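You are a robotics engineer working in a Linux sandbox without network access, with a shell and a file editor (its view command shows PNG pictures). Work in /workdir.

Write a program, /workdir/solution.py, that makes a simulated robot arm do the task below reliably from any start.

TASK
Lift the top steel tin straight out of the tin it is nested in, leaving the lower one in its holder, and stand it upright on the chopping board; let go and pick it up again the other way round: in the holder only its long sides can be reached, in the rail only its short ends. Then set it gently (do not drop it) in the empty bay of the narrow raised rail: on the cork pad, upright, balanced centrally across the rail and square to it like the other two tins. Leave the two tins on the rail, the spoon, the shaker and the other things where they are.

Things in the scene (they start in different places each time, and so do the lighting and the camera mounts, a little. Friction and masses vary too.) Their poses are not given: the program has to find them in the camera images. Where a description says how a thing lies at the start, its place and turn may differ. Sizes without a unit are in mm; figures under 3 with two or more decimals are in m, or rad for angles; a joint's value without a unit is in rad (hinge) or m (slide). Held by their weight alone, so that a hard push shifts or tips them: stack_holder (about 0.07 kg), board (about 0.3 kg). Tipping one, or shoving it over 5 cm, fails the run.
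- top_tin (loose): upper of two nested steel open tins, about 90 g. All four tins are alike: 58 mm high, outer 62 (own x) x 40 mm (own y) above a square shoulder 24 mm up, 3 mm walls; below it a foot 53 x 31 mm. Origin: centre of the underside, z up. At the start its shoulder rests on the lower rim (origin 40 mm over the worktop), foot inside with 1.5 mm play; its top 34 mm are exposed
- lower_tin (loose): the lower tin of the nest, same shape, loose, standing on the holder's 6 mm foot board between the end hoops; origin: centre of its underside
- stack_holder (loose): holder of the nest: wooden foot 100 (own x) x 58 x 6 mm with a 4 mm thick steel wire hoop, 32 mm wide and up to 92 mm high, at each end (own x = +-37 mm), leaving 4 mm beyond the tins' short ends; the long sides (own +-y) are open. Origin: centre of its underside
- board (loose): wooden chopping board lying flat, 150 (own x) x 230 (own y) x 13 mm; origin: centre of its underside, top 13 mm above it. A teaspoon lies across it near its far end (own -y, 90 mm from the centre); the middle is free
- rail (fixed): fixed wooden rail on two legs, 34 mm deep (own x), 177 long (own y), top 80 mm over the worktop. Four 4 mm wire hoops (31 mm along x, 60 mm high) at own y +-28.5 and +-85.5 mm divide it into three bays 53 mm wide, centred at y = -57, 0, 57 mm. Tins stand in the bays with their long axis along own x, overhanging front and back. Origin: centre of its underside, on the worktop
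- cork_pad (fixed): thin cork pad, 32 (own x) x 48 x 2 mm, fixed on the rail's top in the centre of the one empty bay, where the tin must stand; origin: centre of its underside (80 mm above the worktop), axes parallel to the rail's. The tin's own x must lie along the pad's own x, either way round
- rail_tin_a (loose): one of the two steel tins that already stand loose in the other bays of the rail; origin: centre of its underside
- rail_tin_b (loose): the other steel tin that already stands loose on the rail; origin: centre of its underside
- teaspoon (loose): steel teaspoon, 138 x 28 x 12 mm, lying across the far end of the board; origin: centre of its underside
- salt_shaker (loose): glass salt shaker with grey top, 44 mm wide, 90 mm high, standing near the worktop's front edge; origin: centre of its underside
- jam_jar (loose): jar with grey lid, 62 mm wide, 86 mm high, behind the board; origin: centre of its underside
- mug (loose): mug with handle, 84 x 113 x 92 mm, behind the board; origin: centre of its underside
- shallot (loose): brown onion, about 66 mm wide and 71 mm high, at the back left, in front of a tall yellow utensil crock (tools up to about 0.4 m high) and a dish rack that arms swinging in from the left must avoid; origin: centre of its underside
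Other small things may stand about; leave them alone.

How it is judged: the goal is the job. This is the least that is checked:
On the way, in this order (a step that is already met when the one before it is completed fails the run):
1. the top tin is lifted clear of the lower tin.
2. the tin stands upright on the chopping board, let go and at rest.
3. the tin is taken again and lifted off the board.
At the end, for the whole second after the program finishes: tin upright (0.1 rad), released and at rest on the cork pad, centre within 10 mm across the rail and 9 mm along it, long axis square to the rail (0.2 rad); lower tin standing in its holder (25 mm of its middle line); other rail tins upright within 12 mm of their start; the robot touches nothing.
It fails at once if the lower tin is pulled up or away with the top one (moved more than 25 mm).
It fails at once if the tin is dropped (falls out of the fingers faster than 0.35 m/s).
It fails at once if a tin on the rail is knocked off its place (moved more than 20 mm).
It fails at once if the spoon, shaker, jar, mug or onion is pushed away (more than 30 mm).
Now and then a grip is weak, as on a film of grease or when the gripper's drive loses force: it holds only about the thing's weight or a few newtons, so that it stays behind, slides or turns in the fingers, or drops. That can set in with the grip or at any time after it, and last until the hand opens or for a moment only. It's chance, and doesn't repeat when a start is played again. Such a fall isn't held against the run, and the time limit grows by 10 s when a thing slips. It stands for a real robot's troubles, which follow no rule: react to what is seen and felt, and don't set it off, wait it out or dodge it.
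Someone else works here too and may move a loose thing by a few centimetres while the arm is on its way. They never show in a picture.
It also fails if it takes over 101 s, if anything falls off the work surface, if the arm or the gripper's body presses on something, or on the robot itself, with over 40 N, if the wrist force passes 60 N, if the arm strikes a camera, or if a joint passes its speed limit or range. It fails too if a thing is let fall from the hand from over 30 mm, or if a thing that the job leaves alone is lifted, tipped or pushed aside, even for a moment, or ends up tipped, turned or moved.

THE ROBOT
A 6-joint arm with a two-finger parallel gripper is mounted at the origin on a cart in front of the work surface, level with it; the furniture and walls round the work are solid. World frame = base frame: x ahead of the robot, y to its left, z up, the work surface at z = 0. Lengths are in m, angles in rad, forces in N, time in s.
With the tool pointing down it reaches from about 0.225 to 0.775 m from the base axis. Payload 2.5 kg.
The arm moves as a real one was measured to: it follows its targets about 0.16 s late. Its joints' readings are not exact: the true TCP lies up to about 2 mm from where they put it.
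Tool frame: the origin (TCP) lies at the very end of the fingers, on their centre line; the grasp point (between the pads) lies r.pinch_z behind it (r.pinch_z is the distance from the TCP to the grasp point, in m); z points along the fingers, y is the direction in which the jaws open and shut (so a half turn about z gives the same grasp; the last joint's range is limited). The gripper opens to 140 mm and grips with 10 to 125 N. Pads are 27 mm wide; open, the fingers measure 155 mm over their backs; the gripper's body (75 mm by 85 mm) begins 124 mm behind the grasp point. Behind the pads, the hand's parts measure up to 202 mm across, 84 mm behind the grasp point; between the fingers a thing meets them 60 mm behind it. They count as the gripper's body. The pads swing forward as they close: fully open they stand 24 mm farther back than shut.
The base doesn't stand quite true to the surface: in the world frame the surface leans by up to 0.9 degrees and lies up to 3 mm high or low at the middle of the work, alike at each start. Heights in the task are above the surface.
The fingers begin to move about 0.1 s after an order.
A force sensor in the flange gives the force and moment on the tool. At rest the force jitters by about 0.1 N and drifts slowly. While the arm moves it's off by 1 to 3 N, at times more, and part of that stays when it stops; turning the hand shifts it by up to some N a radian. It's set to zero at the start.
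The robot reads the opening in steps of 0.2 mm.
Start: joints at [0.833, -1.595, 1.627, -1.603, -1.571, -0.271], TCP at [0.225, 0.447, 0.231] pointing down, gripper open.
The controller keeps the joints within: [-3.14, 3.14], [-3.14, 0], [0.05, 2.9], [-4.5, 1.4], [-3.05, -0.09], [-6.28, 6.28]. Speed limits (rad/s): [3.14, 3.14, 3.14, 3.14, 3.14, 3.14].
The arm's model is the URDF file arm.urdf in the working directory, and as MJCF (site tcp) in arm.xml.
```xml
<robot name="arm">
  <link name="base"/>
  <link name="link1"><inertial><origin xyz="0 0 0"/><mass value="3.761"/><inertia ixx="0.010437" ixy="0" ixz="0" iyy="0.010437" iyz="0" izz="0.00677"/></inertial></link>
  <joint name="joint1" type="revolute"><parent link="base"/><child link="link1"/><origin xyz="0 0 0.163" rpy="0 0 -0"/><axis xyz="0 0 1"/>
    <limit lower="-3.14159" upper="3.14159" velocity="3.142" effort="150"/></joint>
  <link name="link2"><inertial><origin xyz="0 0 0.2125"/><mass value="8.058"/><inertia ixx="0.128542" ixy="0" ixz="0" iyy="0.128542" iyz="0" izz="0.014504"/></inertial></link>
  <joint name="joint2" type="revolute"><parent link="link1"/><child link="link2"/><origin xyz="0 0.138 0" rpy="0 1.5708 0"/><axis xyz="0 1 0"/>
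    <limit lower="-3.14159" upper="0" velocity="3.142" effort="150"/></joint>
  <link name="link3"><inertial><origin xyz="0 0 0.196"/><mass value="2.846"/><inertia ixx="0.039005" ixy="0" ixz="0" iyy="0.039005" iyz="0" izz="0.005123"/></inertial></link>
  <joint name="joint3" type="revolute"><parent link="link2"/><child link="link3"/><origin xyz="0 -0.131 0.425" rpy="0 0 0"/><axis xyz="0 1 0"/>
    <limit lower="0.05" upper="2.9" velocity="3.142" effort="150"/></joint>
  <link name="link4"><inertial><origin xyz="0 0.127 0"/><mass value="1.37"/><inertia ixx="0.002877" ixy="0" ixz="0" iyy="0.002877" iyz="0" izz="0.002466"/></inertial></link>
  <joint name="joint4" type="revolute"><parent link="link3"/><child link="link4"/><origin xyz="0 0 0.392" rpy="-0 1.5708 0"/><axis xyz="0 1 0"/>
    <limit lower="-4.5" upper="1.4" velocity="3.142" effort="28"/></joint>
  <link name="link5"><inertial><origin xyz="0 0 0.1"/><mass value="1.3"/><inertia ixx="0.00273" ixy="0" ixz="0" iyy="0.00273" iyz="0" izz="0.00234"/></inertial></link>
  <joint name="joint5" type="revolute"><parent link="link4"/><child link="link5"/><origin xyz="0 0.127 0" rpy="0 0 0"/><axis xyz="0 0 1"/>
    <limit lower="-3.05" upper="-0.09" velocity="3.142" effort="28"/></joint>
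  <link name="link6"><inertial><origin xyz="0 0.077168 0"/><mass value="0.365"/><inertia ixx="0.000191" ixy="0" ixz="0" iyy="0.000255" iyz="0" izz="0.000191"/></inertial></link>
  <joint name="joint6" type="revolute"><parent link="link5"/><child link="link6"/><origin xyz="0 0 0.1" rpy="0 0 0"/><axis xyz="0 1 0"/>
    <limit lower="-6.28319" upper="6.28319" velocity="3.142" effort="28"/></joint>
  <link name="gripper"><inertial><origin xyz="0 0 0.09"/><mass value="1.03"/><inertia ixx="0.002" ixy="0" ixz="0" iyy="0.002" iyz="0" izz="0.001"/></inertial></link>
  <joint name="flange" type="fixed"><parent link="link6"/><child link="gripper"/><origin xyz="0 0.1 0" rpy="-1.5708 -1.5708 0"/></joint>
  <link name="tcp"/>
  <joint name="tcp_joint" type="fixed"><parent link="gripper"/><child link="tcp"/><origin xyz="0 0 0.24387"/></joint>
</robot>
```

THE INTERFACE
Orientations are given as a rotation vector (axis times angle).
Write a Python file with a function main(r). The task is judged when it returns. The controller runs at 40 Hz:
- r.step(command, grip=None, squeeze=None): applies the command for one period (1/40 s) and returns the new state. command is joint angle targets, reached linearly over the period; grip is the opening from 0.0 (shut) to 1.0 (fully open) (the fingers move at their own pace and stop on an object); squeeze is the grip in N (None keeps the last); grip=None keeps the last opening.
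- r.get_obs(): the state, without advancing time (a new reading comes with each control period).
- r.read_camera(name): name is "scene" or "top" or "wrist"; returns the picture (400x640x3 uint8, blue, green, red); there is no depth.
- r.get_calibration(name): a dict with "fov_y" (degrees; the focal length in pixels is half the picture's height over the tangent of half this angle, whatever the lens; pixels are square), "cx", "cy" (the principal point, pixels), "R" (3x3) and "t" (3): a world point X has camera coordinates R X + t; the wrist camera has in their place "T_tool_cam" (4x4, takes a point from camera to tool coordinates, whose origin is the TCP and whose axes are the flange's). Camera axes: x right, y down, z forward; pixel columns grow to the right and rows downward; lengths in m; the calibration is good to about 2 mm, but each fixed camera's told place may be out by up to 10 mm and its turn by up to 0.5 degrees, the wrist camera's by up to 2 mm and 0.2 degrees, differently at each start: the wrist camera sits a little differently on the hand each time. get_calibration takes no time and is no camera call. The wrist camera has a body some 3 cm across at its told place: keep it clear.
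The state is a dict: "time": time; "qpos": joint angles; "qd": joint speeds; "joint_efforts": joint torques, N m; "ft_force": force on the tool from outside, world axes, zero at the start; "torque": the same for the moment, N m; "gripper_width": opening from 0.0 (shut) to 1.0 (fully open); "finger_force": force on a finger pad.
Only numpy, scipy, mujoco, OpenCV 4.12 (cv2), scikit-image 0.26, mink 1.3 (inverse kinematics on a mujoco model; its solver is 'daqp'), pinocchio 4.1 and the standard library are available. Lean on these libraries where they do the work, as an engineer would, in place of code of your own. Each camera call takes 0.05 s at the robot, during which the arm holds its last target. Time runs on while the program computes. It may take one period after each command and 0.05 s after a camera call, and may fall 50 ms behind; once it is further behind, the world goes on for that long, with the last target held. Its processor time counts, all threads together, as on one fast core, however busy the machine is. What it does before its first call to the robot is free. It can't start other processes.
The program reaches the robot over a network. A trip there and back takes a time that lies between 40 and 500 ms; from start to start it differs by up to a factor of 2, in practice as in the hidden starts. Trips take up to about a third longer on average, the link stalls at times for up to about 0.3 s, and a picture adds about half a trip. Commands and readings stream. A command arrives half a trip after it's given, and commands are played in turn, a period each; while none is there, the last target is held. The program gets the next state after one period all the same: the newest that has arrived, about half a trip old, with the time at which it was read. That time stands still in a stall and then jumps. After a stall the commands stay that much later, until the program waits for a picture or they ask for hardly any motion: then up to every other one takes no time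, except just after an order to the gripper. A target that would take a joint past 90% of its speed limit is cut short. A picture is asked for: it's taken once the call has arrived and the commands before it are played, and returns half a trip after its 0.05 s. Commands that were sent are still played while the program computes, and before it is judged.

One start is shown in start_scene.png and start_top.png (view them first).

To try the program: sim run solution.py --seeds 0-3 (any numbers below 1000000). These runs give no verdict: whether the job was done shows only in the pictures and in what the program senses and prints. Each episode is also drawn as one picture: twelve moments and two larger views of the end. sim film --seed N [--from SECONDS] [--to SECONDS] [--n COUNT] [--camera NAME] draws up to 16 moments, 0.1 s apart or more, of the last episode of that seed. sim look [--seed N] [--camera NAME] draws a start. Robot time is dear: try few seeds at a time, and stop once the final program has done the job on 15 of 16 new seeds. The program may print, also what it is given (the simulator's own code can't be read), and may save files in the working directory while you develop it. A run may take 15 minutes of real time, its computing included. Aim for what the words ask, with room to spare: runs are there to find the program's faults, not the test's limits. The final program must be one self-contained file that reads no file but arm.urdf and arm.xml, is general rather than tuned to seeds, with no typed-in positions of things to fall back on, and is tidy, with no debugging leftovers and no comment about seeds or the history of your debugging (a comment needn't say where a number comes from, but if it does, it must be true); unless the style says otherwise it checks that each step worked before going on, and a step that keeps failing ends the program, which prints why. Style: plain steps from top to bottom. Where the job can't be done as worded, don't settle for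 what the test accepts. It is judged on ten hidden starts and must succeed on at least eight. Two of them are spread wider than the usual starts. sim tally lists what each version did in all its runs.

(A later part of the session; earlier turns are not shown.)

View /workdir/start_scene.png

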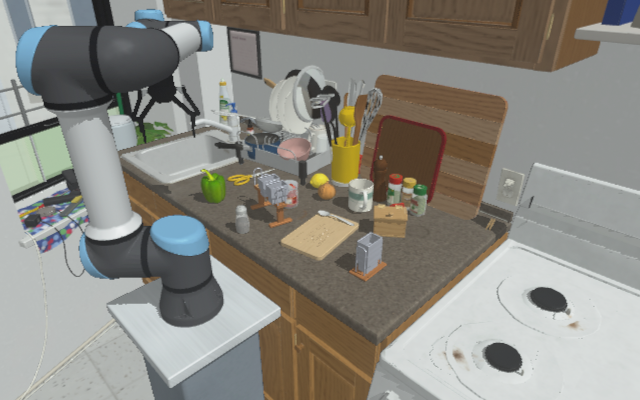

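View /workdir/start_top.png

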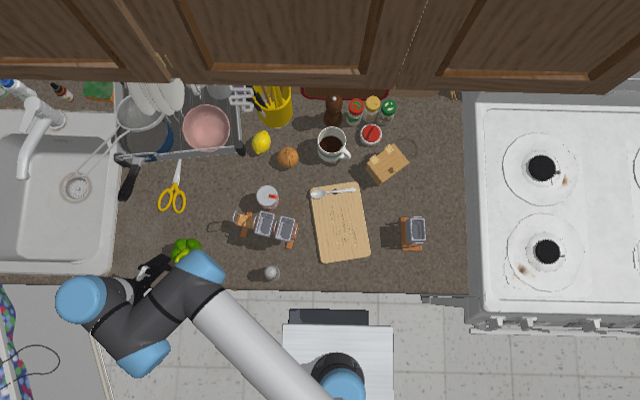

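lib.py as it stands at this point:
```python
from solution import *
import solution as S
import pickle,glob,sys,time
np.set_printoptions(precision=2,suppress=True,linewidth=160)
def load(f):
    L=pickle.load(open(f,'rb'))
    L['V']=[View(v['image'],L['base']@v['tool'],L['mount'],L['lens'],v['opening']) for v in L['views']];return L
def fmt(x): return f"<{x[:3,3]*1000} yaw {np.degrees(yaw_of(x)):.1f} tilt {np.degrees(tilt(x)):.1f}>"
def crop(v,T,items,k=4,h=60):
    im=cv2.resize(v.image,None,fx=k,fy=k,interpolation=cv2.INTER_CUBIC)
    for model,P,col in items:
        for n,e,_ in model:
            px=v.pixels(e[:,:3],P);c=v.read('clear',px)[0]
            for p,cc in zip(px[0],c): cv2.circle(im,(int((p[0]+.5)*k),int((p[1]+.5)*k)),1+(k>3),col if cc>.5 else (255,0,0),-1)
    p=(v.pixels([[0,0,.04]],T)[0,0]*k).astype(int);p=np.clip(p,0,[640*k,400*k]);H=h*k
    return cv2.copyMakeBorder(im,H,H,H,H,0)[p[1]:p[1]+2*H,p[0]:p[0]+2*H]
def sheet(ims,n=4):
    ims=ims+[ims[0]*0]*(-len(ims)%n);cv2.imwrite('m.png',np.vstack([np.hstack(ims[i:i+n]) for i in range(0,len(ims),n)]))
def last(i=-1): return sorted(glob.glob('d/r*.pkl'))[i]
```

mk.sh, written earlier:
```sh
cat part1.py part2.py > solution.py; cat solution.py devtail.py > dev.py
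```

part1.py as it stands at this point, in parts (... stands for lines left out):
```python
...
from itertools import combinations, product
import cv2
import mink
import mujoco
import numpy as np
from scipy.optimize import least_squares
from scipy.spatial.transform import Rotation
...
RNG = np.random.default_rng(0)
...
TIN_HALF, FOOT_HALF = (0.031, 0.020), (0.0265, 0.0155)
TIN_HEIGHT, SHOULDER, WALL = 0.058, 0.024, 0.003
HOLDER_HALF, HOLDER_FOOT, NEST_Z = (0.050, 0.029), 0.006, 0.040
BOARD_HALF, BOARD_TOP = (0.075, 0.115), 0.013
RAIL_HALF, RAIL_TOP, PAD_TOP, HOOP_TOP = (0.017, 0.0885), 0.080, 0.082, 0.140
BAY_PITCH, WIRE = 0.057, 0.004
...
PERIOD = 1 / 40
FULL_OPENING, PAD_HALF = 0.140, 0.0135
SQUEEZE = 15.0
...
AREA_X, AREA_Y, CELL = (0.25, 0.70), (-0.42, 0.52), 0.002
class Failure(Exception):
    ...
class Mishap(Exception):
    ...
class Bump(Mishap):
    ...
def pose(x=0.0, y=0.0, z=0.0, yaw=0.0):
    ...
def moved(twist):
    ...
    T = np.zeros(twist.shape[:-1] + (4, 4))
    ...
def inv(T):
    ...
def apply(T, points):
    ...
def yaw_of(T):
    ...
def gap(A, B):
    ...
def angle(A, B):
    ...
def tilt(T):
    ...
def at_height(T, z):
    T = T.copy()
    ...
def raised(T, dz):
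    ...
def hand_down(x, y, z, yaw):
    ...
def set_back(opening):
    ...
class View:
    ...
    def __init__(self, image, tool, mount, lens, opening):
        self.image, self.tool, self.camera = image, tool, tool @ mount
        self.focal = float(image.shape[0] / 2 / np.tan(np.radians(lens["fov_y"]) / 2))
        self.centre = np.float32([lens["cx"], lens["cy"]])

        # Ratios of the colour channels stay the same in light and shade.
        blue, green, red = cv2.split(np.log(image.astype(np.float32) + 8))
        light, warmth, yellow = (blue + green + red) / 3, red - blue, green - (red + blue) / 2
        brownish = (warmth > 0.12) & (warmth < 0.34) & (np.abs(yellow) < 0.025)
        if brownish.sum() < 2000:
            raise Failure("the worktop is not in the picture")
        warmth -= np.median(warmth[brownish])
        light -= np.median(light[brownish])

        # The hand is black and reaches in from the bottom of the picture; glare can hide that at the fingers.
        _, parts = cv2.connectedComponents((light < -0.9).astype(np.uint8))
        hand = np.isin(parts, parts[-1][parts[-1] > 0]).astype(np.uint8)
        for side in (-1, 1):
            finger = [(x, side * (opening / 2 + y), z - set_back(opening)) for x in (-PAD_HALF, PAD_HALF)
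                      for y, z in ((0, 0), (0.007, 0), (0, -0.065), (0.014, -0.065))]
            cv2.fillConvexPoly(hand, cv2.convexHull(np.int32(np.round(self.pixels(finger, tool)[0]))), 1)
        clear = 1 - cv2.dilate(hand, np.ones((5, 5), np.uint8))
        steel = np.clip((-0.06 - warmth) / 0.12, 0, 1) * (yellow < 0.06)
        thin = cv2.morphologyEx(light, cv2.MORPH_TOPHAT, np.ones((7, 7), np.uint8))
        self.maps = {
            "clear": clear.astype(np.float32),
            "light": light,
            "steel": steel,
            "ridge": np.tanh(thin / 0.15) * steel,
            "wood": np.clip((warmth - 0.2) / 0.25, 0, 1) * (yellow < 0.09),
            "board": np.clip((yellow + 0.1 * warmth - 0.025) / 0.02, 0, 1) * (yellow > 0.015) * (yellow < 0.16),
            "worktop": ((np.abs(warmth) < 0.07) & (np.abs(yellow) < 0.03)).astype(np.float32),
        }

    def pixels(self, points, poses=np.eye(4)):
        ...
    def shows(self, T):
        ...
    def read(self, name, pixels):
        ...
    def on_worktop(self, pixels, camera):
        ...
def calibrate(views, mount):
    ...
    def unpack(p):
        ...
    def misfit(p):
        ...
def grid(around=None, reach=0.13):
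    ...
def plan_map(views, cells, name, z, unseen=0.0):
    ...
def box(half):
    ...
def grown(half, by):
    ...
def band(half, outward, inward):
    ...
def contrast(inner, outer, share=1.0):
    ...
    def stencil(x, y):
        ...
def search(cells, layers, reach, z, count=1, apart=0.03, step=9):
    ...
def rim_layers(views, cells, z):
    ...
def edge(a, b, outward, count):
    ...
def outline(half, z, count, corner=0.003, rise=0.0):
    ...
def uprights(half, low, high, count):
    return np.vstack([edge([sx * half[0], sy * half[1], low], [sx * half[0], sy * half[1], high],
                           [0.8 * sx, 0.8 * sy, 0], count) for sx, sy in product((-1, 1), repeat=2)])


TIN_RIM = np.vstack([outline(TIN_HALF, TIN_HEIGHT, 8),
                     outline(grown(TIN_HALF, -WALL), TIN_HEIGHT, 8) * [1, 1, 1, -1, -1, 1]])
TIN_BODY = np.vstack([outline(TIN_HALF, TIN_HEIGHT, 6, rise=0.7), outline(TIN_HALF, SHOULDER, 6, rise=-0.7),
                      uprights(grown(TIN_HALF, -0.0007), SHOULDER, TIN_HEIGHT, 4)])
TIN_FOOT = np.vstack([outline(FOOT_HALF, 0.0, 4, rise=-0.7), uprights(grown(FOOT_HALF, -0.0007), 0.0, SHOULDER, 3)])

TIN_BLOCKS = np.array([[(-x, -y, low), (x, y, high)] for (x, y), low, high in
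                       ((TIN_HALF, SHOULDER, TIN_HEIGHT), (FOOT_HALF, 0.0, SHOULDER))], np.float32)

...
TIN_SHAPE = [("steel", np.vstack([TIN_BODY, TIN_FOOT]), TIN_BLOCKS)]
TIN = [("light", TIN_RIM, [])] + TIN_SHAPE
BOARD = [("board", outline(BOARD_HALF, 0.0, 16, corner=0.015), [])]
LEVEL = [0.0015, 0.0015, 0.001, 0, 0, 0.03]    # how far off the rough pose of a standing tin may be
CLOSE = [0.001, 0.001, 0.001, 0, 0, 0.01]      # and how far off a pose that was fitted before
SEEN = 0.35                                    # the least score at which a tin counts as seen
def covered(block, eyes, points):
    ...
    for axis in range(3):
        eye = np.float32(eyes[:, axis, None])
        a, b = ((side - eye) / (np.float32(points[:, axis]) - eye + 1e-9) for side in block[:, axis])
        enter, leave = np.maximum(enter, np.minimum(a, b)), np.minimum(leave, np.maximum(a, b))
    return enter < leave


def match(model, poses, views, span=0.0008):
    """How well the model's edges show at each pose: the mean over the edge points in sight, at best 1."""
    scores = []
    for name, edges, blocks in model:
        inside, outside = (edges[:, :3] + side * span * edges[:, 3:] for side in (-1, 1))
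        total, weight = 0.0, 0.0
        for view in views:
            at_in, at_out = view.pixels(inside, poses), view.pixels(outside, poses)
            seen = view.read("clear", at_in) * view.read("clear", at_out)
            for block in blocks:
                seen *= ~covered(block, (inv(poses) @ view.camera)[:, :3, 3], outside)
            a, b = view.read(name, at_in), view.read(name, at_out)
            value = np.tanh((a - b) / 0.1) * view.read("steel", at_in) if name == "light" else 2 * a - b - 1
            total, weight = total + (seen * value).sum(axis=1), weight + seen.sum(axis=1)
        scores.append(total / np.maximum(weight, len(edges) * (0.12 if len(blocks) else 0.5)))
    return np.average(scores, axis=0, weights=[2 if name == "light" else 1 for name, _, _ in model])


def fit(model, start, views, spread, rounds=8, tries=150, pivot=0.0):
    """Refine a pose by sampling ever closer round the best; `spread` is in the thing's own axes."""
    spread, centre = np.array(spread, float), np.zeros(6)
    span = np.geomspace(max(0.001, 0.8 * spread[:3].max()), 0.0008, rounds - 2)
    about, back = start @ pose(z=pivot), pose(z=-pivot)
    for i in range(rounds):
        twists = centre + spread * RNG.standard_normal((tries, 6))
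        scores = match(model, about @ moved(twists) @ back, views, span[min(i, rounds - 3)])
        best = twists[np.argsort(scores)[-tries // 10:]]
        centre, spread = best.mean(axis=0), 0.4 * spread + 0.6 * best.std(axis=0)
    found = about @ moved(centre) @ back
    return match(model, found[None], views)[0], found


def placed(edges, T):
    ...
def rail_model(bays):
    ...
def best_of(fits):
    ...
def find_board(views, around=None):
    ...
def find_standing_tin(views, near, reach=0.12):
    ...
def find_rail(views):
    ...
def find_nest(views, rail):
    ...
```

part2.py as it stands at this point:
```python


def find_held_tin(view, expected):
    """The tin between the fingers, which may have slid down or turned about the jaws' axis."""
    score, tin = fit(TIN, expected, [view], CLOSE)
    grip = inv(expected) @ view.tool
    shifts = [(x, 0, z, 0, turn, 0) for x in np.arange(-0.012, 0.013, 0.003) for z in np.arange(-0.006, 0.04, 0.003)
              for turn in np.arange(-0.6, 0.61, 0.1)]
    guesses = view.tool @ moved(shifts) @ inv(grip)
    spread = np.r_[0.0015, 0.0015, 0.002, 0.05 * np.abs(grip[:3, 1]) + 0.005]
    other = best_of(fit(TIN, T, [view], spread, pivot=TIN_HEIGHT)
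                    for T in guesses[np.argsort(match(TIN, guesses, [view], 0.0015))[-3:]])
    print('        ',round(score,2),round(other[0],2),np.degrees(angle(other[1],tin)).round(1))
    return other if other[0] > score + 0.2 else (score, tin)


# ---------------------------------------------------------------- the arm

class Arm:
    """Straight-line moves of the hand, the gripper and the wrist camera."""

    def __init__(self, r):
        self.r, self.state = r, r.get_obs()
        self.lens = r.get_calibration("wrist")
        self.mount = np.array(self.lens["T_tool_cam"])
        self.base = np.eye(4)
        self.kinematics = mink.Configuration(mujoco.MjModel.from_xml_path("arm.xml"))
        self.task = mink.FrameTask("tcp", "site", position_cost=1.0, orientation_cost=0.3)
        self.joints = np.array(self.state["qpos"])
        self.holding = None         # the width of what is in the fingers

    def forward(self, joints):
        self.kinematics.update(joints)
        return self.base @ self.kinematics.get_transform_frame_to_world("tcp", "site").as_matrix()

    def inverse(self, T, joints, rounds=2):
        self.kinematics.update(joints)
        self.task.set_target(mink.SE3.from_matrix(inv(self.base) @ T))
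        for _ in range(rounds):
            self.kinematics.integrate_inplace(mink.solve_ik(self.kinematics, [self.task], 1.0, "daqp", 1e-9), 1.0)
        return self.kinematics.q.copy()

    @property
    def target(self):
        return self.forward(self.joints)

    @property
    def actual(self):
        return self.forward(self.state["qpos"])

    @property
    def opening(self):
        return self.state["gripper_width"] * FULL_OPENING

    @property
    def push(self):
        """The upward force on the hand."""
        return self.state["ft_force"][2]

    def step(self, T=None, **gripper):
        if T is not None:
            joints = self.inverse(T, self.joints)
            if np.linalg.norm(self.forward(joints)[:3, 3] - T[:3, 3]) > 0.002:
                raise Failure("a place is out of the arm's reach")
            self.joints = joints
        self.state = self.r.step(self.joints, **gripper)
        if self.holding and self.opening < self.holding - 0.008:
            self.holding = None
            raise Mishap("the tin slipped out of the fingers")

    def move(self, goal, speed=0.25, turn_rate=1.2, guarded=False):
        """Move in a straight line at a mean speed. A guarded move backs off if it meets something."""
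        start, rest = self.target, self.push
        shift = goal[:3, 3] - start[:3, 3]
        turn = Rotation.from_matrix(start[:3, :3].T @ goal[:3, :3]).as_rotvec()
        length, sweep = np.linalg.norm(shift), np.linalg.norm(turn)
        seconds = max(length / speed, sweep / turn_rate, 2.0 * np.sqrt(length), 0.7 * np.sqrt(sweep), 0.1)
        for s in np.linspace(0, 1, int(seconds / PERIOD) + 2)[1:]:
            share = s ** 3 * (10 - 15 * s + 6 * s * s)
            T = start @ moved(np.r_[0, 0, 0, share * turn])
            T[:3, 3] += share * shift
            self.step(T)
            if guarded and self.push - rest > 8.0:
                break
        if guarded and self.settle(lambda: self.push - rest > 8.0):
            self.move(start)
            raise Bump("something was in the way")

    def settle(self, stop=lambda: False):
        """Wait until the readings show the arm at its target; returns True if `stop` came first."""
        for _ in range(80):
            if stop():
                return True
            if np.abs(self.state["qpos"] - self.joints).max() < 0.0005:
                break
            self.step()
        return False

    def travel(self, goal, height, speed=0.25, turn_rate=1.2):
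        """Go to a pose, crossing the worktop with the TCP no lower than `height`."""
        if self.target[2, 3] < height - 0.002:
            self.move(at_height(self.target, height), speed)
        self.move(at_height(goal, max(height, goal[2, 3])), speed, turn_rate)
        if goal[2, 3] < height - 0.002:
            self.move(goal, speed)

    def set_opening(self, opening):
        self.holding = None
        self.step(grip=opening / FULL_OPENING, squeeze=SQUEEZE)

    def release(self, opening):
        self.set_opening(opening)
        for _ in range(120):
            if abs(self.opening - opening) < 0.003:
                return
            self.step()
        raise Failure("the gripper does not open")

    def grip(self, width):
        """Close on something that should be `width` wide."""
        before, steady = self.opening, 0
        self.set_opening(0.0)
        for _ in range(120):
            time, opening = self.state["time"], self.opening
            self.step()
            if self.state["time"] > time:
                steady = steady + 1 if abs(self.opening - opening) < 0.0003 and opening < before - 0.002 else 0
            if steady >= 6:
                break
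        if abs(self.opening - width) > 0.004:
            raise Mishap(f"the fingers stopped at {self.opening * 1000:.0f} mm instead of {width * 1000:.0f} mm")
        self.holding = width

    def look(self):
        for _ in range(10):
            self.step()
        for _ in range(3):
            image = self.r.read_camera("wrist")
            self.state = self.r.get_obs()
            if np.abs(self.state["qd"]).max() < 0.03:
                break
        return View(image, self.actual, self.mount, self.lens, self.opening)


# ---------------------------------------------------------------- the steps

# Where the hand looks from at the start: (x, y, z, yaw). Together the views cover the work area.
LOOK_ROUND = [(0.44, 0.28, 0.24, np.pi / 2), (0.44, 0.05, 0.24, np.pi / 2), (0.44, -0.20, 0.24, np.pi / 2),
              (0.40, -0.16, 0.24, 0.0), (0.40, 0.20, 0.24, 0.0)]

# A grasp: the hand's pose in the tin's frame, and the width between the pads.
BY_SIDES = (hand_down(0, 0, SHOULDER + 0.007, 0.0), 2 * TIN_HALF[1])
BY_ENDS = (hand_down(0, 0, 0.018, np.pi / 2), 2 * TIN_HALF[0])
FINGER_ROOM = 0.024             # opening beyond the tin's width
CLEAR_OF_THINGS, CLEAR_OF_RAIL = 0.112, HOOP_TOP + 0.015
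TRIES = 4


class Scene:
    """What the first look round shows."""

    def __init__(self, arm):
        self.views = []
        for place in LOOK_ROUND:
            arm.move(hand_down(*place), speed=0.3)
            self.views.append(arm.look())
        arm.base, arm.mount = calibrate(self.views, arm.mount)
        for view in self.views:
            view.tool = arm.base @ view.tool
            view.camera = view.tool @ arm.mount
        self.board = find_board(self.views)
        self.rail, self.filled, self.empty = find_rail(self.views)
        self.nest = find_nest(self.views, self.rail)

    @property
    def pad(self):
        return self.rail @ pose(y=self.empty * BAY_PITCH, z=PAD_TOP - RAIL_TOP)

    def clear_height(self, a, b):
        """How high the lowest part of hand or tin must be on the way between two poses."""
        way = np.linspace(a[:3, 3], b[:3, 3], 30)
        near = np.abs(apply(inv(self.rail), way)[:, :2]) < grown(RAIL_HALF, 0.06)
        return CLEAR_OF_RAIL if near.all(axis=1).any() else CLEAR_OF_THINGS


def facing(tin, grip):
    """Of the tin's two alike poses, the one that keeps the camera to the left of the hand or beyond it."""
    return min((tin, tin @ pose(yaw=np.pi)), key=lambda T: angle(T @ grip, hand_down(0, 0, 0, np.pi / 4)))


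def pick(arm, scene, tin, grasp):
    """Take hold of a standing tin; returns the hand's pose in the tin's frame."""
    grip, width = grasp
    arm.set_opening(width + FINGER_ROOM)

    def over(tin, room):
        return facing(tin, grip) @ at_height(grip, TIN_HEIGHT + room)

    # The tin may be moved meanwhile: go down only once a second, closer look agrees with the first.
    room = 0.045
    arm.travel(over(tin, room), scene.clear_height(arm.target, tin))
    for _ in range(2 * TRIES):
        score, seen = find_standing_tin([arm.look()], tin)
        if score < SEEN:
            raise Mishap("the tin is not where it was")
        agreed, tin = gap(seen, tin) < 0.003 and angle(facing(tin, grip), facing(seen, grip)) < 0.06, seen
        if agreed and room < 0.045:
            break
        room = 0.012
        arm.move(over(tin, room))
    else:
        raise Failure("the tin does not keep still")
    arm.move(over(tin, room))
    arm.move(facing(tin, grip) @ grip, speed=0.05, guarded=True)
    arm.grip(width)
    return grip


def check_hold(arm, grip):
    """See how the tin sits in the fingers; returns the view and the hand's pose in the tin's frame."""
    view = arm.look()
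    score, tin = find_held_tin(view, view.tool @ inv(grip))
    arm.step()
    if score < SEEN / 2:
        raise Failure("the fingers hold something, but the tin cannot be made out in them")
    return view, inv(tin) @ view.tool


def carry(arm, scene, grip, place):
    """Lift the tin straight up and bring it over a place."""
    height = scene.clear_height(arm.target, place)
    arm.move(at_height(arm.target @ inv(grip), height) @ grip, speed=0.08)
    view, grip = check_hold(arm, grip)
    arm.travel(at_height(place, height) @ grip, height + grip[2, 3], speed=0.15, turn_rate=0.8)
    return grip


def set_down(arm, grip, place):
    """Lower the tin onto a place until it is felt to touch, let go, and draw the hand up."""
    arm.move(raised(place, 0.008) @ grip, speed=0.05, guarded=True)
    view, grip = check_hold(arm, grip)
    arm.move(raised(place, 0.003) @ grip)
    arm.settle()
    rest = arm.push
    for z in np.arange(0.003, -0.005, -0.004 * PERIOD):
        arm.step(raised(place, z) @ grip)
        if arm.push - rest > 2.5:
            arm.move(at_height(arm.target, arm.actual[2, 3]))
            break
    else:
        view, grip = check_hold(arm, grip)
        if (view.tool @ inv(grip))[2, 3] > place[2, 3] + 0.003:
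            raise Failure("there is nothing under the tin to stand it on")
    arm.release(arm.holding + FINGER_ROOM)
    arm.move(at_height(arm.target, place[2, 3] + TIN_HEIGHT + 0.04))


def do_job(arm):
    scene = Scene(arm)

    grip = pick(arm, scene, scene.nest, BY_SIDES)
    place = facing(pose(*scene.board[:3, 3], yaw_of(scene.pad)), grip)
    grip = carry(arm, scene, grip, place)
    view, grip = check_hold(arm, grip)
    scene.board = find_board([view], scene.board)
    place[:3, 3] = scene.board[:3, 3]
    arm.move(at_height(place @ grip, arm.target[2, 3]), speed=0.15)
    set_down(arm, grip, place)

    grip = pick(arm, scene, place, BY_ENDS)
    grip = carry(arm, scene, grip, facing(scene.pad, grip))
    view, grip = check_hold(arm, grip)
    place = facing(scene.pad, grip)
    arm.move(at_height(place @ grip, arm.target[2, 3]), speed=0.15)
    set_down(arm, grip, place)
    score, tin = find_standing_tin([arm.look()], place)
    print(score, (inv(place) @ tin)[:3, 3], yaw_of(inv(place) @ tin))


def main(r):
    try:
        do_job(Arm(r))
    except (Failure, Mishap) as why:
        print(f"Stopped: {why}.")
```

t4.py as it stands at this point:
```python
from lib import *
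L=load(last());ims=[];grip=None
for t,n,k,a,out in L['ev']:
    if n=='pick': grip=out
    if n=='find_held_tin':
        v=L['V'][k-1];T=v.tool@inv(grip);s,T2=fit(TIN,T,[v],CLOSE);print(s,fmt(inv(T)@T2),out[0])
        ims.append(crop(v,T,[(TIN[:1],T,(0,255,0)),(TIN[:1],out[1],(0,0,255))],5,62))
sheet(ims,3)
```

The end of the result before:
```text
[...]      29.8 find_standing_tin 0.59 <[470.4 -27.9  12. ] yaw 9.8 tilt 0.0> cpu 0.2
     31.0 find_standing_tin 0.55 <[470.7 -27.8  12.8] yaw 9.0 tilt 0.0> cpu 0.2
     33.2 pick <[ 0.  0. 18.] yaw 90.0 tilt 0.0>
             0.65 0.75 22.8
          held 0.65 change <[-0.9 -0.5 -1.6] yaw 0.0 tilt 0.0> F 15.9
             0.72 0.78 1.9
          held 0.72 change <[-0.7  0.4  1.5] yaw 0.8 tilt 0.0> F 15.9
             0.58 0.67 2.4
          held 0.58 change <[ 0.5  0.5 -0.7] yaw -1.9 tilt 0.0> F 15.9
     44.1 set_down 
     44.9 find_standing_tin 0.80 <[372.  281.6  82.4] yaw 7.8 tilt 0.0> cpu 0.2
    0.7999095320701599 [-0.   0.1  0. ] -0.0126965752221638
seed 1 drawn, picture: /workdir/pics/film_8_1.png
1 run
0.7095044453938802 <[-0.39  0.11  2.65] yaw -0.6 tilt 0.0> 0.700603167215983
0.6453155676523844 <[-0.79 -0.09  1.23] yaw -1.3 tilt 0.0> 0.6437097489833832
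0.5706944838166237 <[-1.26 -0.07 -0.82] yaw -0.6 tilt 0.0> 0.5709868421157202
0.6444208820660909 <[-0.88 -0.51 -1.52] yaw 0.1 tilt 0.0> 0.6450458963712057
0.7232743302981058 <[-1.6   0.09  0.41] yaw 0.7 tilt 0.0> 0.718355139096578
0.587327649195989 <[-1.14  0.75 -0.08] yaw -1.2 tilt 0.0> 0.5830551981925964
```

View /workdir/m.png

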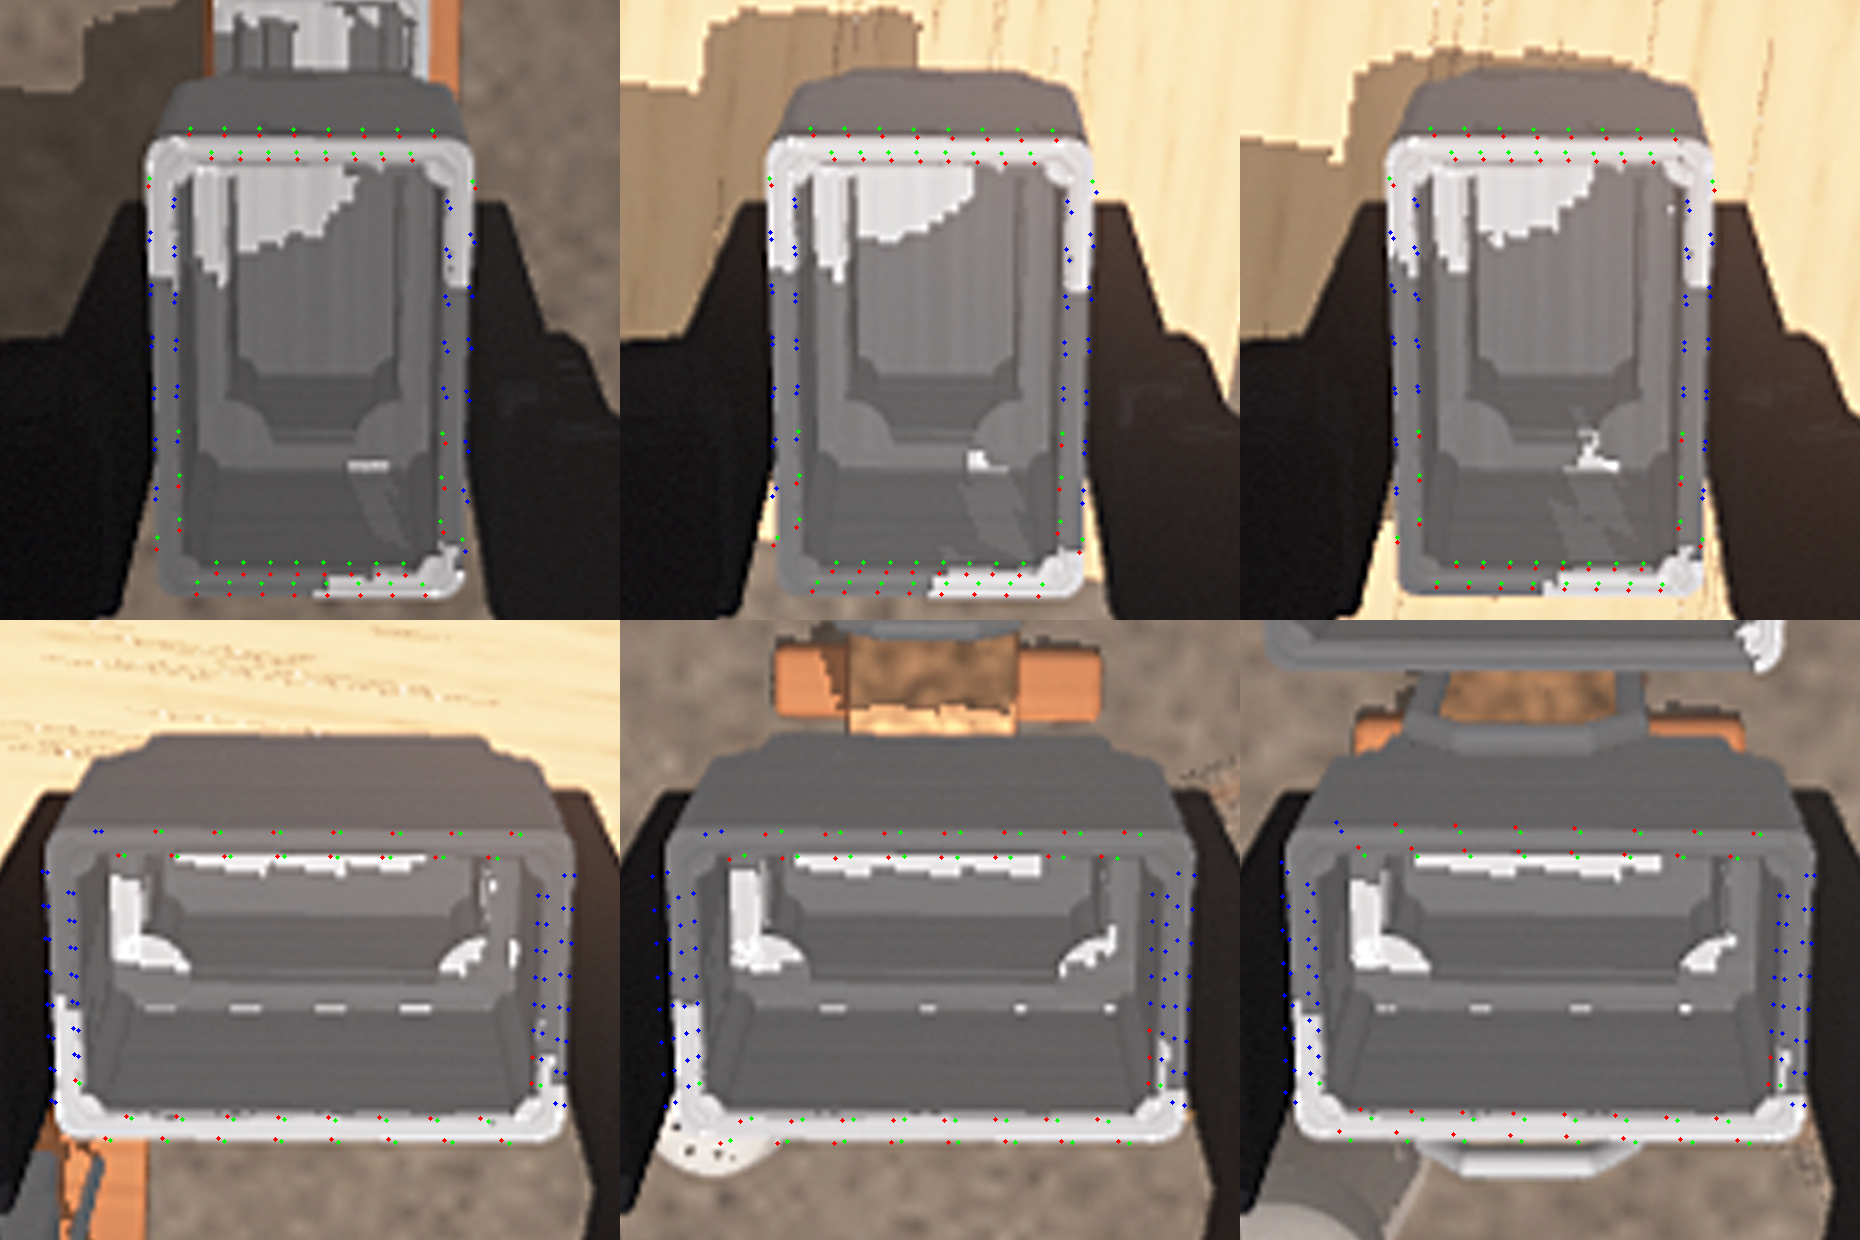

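```bash
cd /workdir; python - <<'E'
s=open('part1.py').read()
s=s.replace('''        hand = np.isin(parts, parts[-1][parts[-1] > 0]).astype(np.uint8)
''','''        black = np.isin(parts, parts[-1][parts[-1] > 0])
        hand = black.astype(np.uint8)
''').replace("0, 1) * (yellow < 0.06)","0, 1) * (yellow < 0.06) * ~black")
s=s.replace('''            "clear": clear.astype(np.float32),
''','''            "clear": clear.astype(np.float32),
            "whole": np.ones_like(light),
''')
s=s.replace("def match(model, poses, views, span=0.0008):","def match(model, poses, views, span=0.0008, within=\"clear\"):").replace('view.read("clear", at_in) * view.read("clear", at_out)','view.read(within, at_in) * view.read(within, at_out)')
s=s.replace("tries=150, pivot=0.0):","tries=150, pivot=0.0, within=\"clear\"):").replace("span[min(i, rounds - 3)])","span[min(i, rounds - 3)], within)").replace("match(model, found[None], views)[0]","match(model, found[None], views, within=within)[0]")
s=s.replace("TIN_BODY = ","TIN_INSIDE = np.vstack([outline(grown(TIN_HALF, -WALL), SHOULDER + WALL, 8), outline(grown(FOOT_HALF, -WALL), WALL, 8)])\nTIN_BODY = ")
open('part1.py','w').write(s)
s=open('part2.py').read()
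a=s.index('def find_held');b=s.index('# ------')
s=s[:a]+'''def find_held_tin(view, expected):
    """The tin between the fingers, which may have slid or turned about the jaws' axis, as (score, pose)."""
    grip = inv(expected) @ view.tool
    far_side = TIN_INSIDE[TIN_INSIDE[:, 3:] @ grip[:3, 0] < -0.5]
    model = [("light", np.vstack([TIN_RIM, far_side]), [])] + TIN_SHAPE
    jaws = np.abs(grip[:3, 1])
    spread = np.r_[0.001 - 0.0005 * jaws, 0.005 + 0.0 * jaws]
    score, tin = fit(model, expected, [view], spread, within="whole")
    shifts = [(x, 0, z, 0, turn, 0) for x in np.arange(-0.015, 0.016, 0.003) for z in np.arange(-0.006, 0.04, 0.003)
              for turn in np.arange(-0.6, 0.61, 0.1)]
    guesses = view.tool @ moved(shifts) @ inv(grip)
    guesses = guesses[np.argsort(match(model, guesses, [view], 0.0015, "whole"))[-4:]]
    spread = np.r_[0.0015 - 0.001 * jaws, 0.005 + 0.04 * jaws]
    other = best_of(fit(model, T, [view], spread, pivot=TIN_HEIGHT, within="whole") for T in guesses)
    S=inv(expected)@other[1];print('        ',round(score,2),round(other[0],2),np.degrees(angle(other[1],tin)).round(1),(S[:3,3]*1000).round(1))
    return other if other[0] > score + 0.1 else (score, tin)


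'''+s[b:]
open('part2.py','w').write(s)
E
sh mk.sh; cat > t4.py <<'E'
from lib import *
ims=[]
for f in sys.argv[1:] or [last()]:
  L=load(f);grip=None
  for t,n,k,a,out in L['ev']:
    if n=='pick': grip=out
    if n=='find_held_tin':
        v=L['V'][k-1];T=v.tool@inv(grip);c=time.process_time();s,T2=find_held_tin(v,T);print(round(s,2),fmt(inv(T)@T2),round(time.process_time()-c,2))
        im=crop(v,T,[([(0,np.vstack([TIN_RIM,TIN_INSIDE]),0)],T2,(0,0,255))],4,62)
        v.image=np.dstack([v.maps['steel']*255]*3).astype(np.uint8);st=crop(v,T,[],1,62);im[:124,:124]=st;ims.append(im)
sheet(ims,3)
E
python t4.py
```

View /workdir/m.png

```text
         0.83 0.84 0.2 [-0.3 -0.1  3.4]
0.83 <[-0.63  0.06  2.93] yaw -0.0 tilt 0.7> 0.21
         0.78 0.79 0.3 [-1.  -0.3  2.8]
0.78 <[-1.23 -0.16  2.19] yaw 0.0 tilt 1.0> 0.25
         0.68 0.69 0.5 [-2.5  0.2 -1.3]
0.68 <[-1.37 -0.27  1.87] yaw -0.2 tilt 1.0> 0.16
         0.84 0.88 0.9 [-0.3  0.2  1.2]
0.84 <[-0.2  -0.1  -0.01] yaw 0.2 tilt 0.5> 0.11
         0.89 0.9 0.2 [ 0.2 -0.   0.7]
0.89 <[-0.06 -0.06  0.47] yaw -0.1 tilt 1.4> 0.12
         0.83 0.85 0.3 [ 0.1 -0.1  0.6]
0.83 <[0.06 0.37 0.93] yaw -0.3 tilt 1.1> 0.12
```

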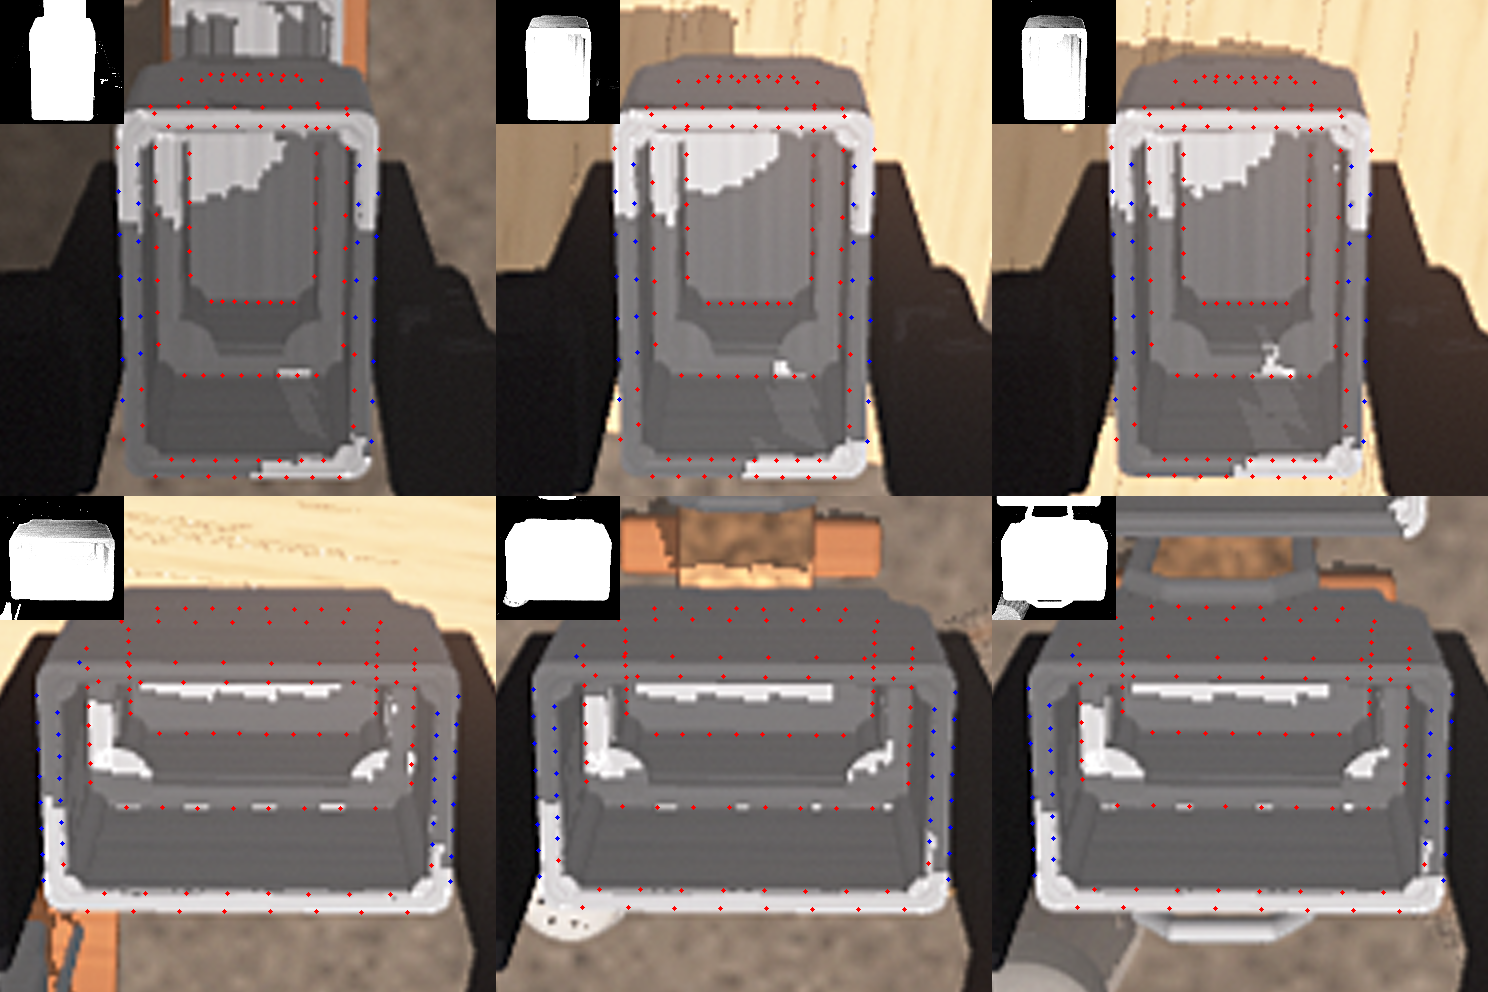

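```bash
cd /workdir; cat > t5.py <<'E'
from lib import *
L=load(last())
cfg=mink.Configuration(mujoco.MjModel.from_xml_path("arm.xml"))
def fk(q): cfg.update(q);return L['base']@cfg.get_transform_frame_to_world("tcp","site").as_matrix()
ts=[t for t,n,*_ in L['ev'] if n=='set_down']
for t0 in ts:
  print()
  for q,o in L['log'][::3]:
    if t0-3.6<o['time']<t0-.4: print(round(o['time'],2),round(fk(q)[2,3]*1000,2),round(fk(o['qpos'])[2,3]*1000,2),o['ft_force'],round(o['gripper_width']*140,1),round(o['finger_force'],1))
E
python t5.py; cat > t6.py <<'E'
from lib import *
L=load(last());V=L['V'];o=pickle.load(open('d/p1.pkl','rb'))
ims=[v.image for v in V[:5]]
m=cv2.erode((np.min([im.max(2) for im in ims],0)<35).astype(np.uint8),np.ones((7,7)))>0
lin=lambda x:(x/255.)**2.2
for space in (lambda x:x/255.,lin):
 for thr in (.6,.7,.8,.9):
  for sg in (10,20,30,45,60):
    X=np.concatenate([cv2.GaussianBlur(np.maximum(space(im).mean(2)-space(thr*255),0),(0,0),sg)[m] for im in ims]);Y=np.concatenate([space(im)[m] for im in ims])
    A=np.c_[X,np.ones(len(X))];c,res=np.linalg.lstsq(A,Y,rcond=None)[:2];print(thr,sg,c[0],round(res[2]/Y[:,2].var()/len(X),2))
cv2.imwrite('m.png',np.vstack([np.hstack([np.clip(V[i].image*3.,0,255).astype(np.uint8) for i in p]) for p in ((0,1),(8,9),(11,12))]))
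E
python t6.py | sort -k6 -n | awk '{print $NF, $0}' | sort -n | head -8
```

View /workdir/m.png

```text

24.21 50.45 50.54 [-4.36 -0.6  -0.58] 39.5 14.9
24.28 47.88 50.54 [-4.43 -0.46 -0.4 ] 39.5 14.9
24.36 47.71 50.53 [-4.13 -0.56 -0.61] 39.5 14.9
24.43 47.71 50.53 [-4.33 -0.48 -0.61] 39.5 14.9
24.51 47.71 50.19 [-3.81 -0.32 -0.43] 39.5 14.9
24.58 47.71 48.99 [-4.01 -0.37 -1.03] 39.5 14.9
24.66 47.71 48.18 [-4.27 -0.55 -1.04] 39.5 14.9
24.73 47.71 47.84 [-4.13 -0.25 -0.6 ] 39.5 14.9
24.81 47.71 47.71 [-4.07 -0.42 -0.35] 39.5 14.9
24.88 47.41 47.66 [-4.42 -0.76 -0.33] 39.5 14.9
24.96 47.11 47.64 [-4.01 -0.25 -0.07] 39.5 14.9
25.03 46.81 47.63 [-4.32 -0.52 -0.48] 39.5 14.9
25.11 46.51 47.61 [-4.22 -0.55 -0.32] 39.5 14.9
25.18 46.21 47.46 [-4.42 -0.41 -0.34] 39.5 14.9
25.26 45.91 47.22 [-4.28 -0.55 -0.2 ] 39.5 14.9
25.33 45.61 46.94 [-4.15 -0.42 -0.32] 39.5 14.9
25.41 45.31 46.65 [-4.43 -0.59 -0.7 ] 39.5 14.9
25.48 45.01 46.36 [-4.45 -0.7  -0.69] 39.5 14.9
25.56 44.71 46.05 [-4.25 -0.64 -0.76] 39.5 14.9
25.63 44.41 45.76 [-4.41 -0.73 -0.33] 39.5 14.9
25.71 44.11 45.46 [-3.76 -0.28 -0.67] 39.5 14.9
25.78 43.81 45.16 [-4.22 -0.38 -0.29] 39.5 14.9
25.86 43.51 44.86 [-4.38 -0.33 -0.77] 39.5 14.9
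25.93 43.21 44.56 [-4.39 -0.11 -0.25] 39.5 14.9
26.01 42.91 44.26 [-4.22 -0.35 -0.67] 39.5 14.9
26.08 42.61 43.96 [-4.17 -0.87 -0.5 ] 39.5 14.9
26.16 42.31 43.66 [-4.47 -0.92 -0.82] 39.5 14.9
26.23 42.01 43.36 [-4.02 -0.93 -0.84] 39.5 14.9
26.31 41.71 43.06 [-4.15 -0.82 -0.83] 39.5 14.9
26.38 41.41 42.76 [-4.55 -0.54 -0.52] 39.5 14.9
26.46 41.11 42.46 [-4.27 -0.88 -0.57] 39.5 14.9
26.53 40.81 42.16 [-4.79 -1.15 -0.96] 39.5 14.9
26.61 40.51 41.86 [-4.59 -0.69 -0.89] 39.5 14.9
26.68 40.85 41.77 [-5.39 -0.2   6.04] 39.5 15.4
26.76 41.8 41.72 [-6.37 -0.2  10.16] 39.5 15.8
26.83 41.8 41.67 [-7.21  0.23 14.59] 39.5 16.2
26.91 41.8 41.63 [-7.51  0.05 18.16] 39.5 16.5
26.98 41.8 41.71 [-4.25 -0.63  8.54] 39.5 15.7
27.06 41.8 41.78 [-3.81 -0.45  2.88] 39.5 15.2
27.13 41.8 41.7 [-4.17 -1.    0.4 ] 53.5 0.0
27.21 41.86 41.75 [-4.34 -1.24 -0.06] 63.9 0.0
27.28 44.91 41.78 [-4.47 -1.2   0.12] 64.1 0.0

40.87 108.48 108.4 [ 1.92  2.37 -0.49] 61.6 15.9
40.94 106.34 108.4 [ 1.8   2.54 -0.26] 61.6 15.9
41.02 104.19 108.4 [ 1.53  3.07 -0.21] 61.6 15.9
41.09 104.19 108.4 [ 2.23  3.03 -0.7 ] 61.6 15.9
41.17 104.19 108.28 [2.3  2.53 0.04] 61.6 15.9
41.24 104.19 107.03 [ 1.85  2.73 -0.69] 61.6 15.9
41.32 104.19 105.42 [ 1.9   3.02 -0.71] 61.6 15.9
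41.39 104.19 104.62 [ 1.58  2.86 -0.51] 61.6 15.9
41.47 104.19 104.31 [1.14 2.73 0.32] 61.6 15.9
41.54 104.19 104.19 [1.48 3.   0.02] 61.6 15.9
41.62 104.19 104.15 [ 1.71  3.04 -0.46] 61.6 15.9
41.69 103.89 104.12 [ 1.4   2.96 -0.17] 61.6 15.9
41.77 103.59 104.12 [ 1.66  2.64 -0.3 ] 61.6 15.9
41.84 103.29 104.12 [ 1.72  3.01 -0.38] 61.6 15.9
41.92 102.99 104.09 [ 1.3   3.28 -0.14] 61.6 15.9
41.99 102.69 103.95 [ 1.78  3.35 -0.17] 61.6 15.9
42.07 102.39 103.7 [ 1.83  3.11 -0.46] 61.6 15.9
42.14 102.09 103.43 [1.5  2.83 0.09] 61.6 15.9
42.22 101.79 103.13 [ 1.78  3.12 -0.41] 61.6 15.9
42.29 101.49 102.84 [ 1.71  2.67 -0.03] 61.6 15.9
42.37 101.19 102.54 [ 1.77  3.   -0.21] 61.6 15.9
42.44 100.89 102.24 [ 1.52  2.81 -0.23] 61.6 15.9
42.52 100.59 101.94 [ 2.13  2.93 -0.61] 61.6 15.9
42.59 100.29 101.64 [ 1.73  3.24 -0.35] 61.6 15.9
42.67 99.99 101.35 [ 2.    3.17 -0.54] 61.6 15.9
42.74 99.69 101.04 [ 1.83  3.09 -0.5 ] 61.6 15.9
42.82 99.39 100.74 [ 1.76  2.61 -0.65] 61.6 15.9
42.89 99.09 100.44 [ 1.26  2.87 -0.84] 61.6 15.9
42.97 98.79 100.14 [ 1.8   2.27 -0.01] 61.6 16.0
43.04 99.14 100.06 [-0.19  2.11  6.93] 61.6 16.5
43.12 100.09 100.0 [-1.76  1.75 11.36] 61.6 16.9
43.19 100.09 99.95 [-3.01  1.6  16.39] 61.6 17.2
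43.27 100.09 99.91 [-4.15  1.34 20.62] 61.6 17.5
43.34 100.09 99.99 [-1.39  2.38 11.89] 61.6 16.9
43.42 100.09 100.08 [2.59 3.29 2.32] 61.6 16.2
43.49 100.09 100.0 [1.97 2.94 0.54] 75.6 0.0
43.57 100.16 100.05 [2.01 2.7  0.02] 85.8 0.0
43.64 103.29 100.07 [2.21 2.95 0.17] 86.0 0.0
0.46 0.6 10 [1.57 1.74 1.85] 0.46
0.51 0.7 10 [2.27 2.53 2.7 ] 0.51
0.62 0.6 10 [2.73 2.88 2.93] 0.62
0.65 0.7 10 [4.33 4.57 4.64] 0.65
0.71 0.6 20 [1.21 1.33 1.4 ] 0.71
0.75 0.8 10 [3.33 3.74 4.03] 0.75
0.76 0.7 20 [1.62 1.78 1.88] 0.76
0.81 0.6 20 [2.07 2.16 2.16] 0.81
```

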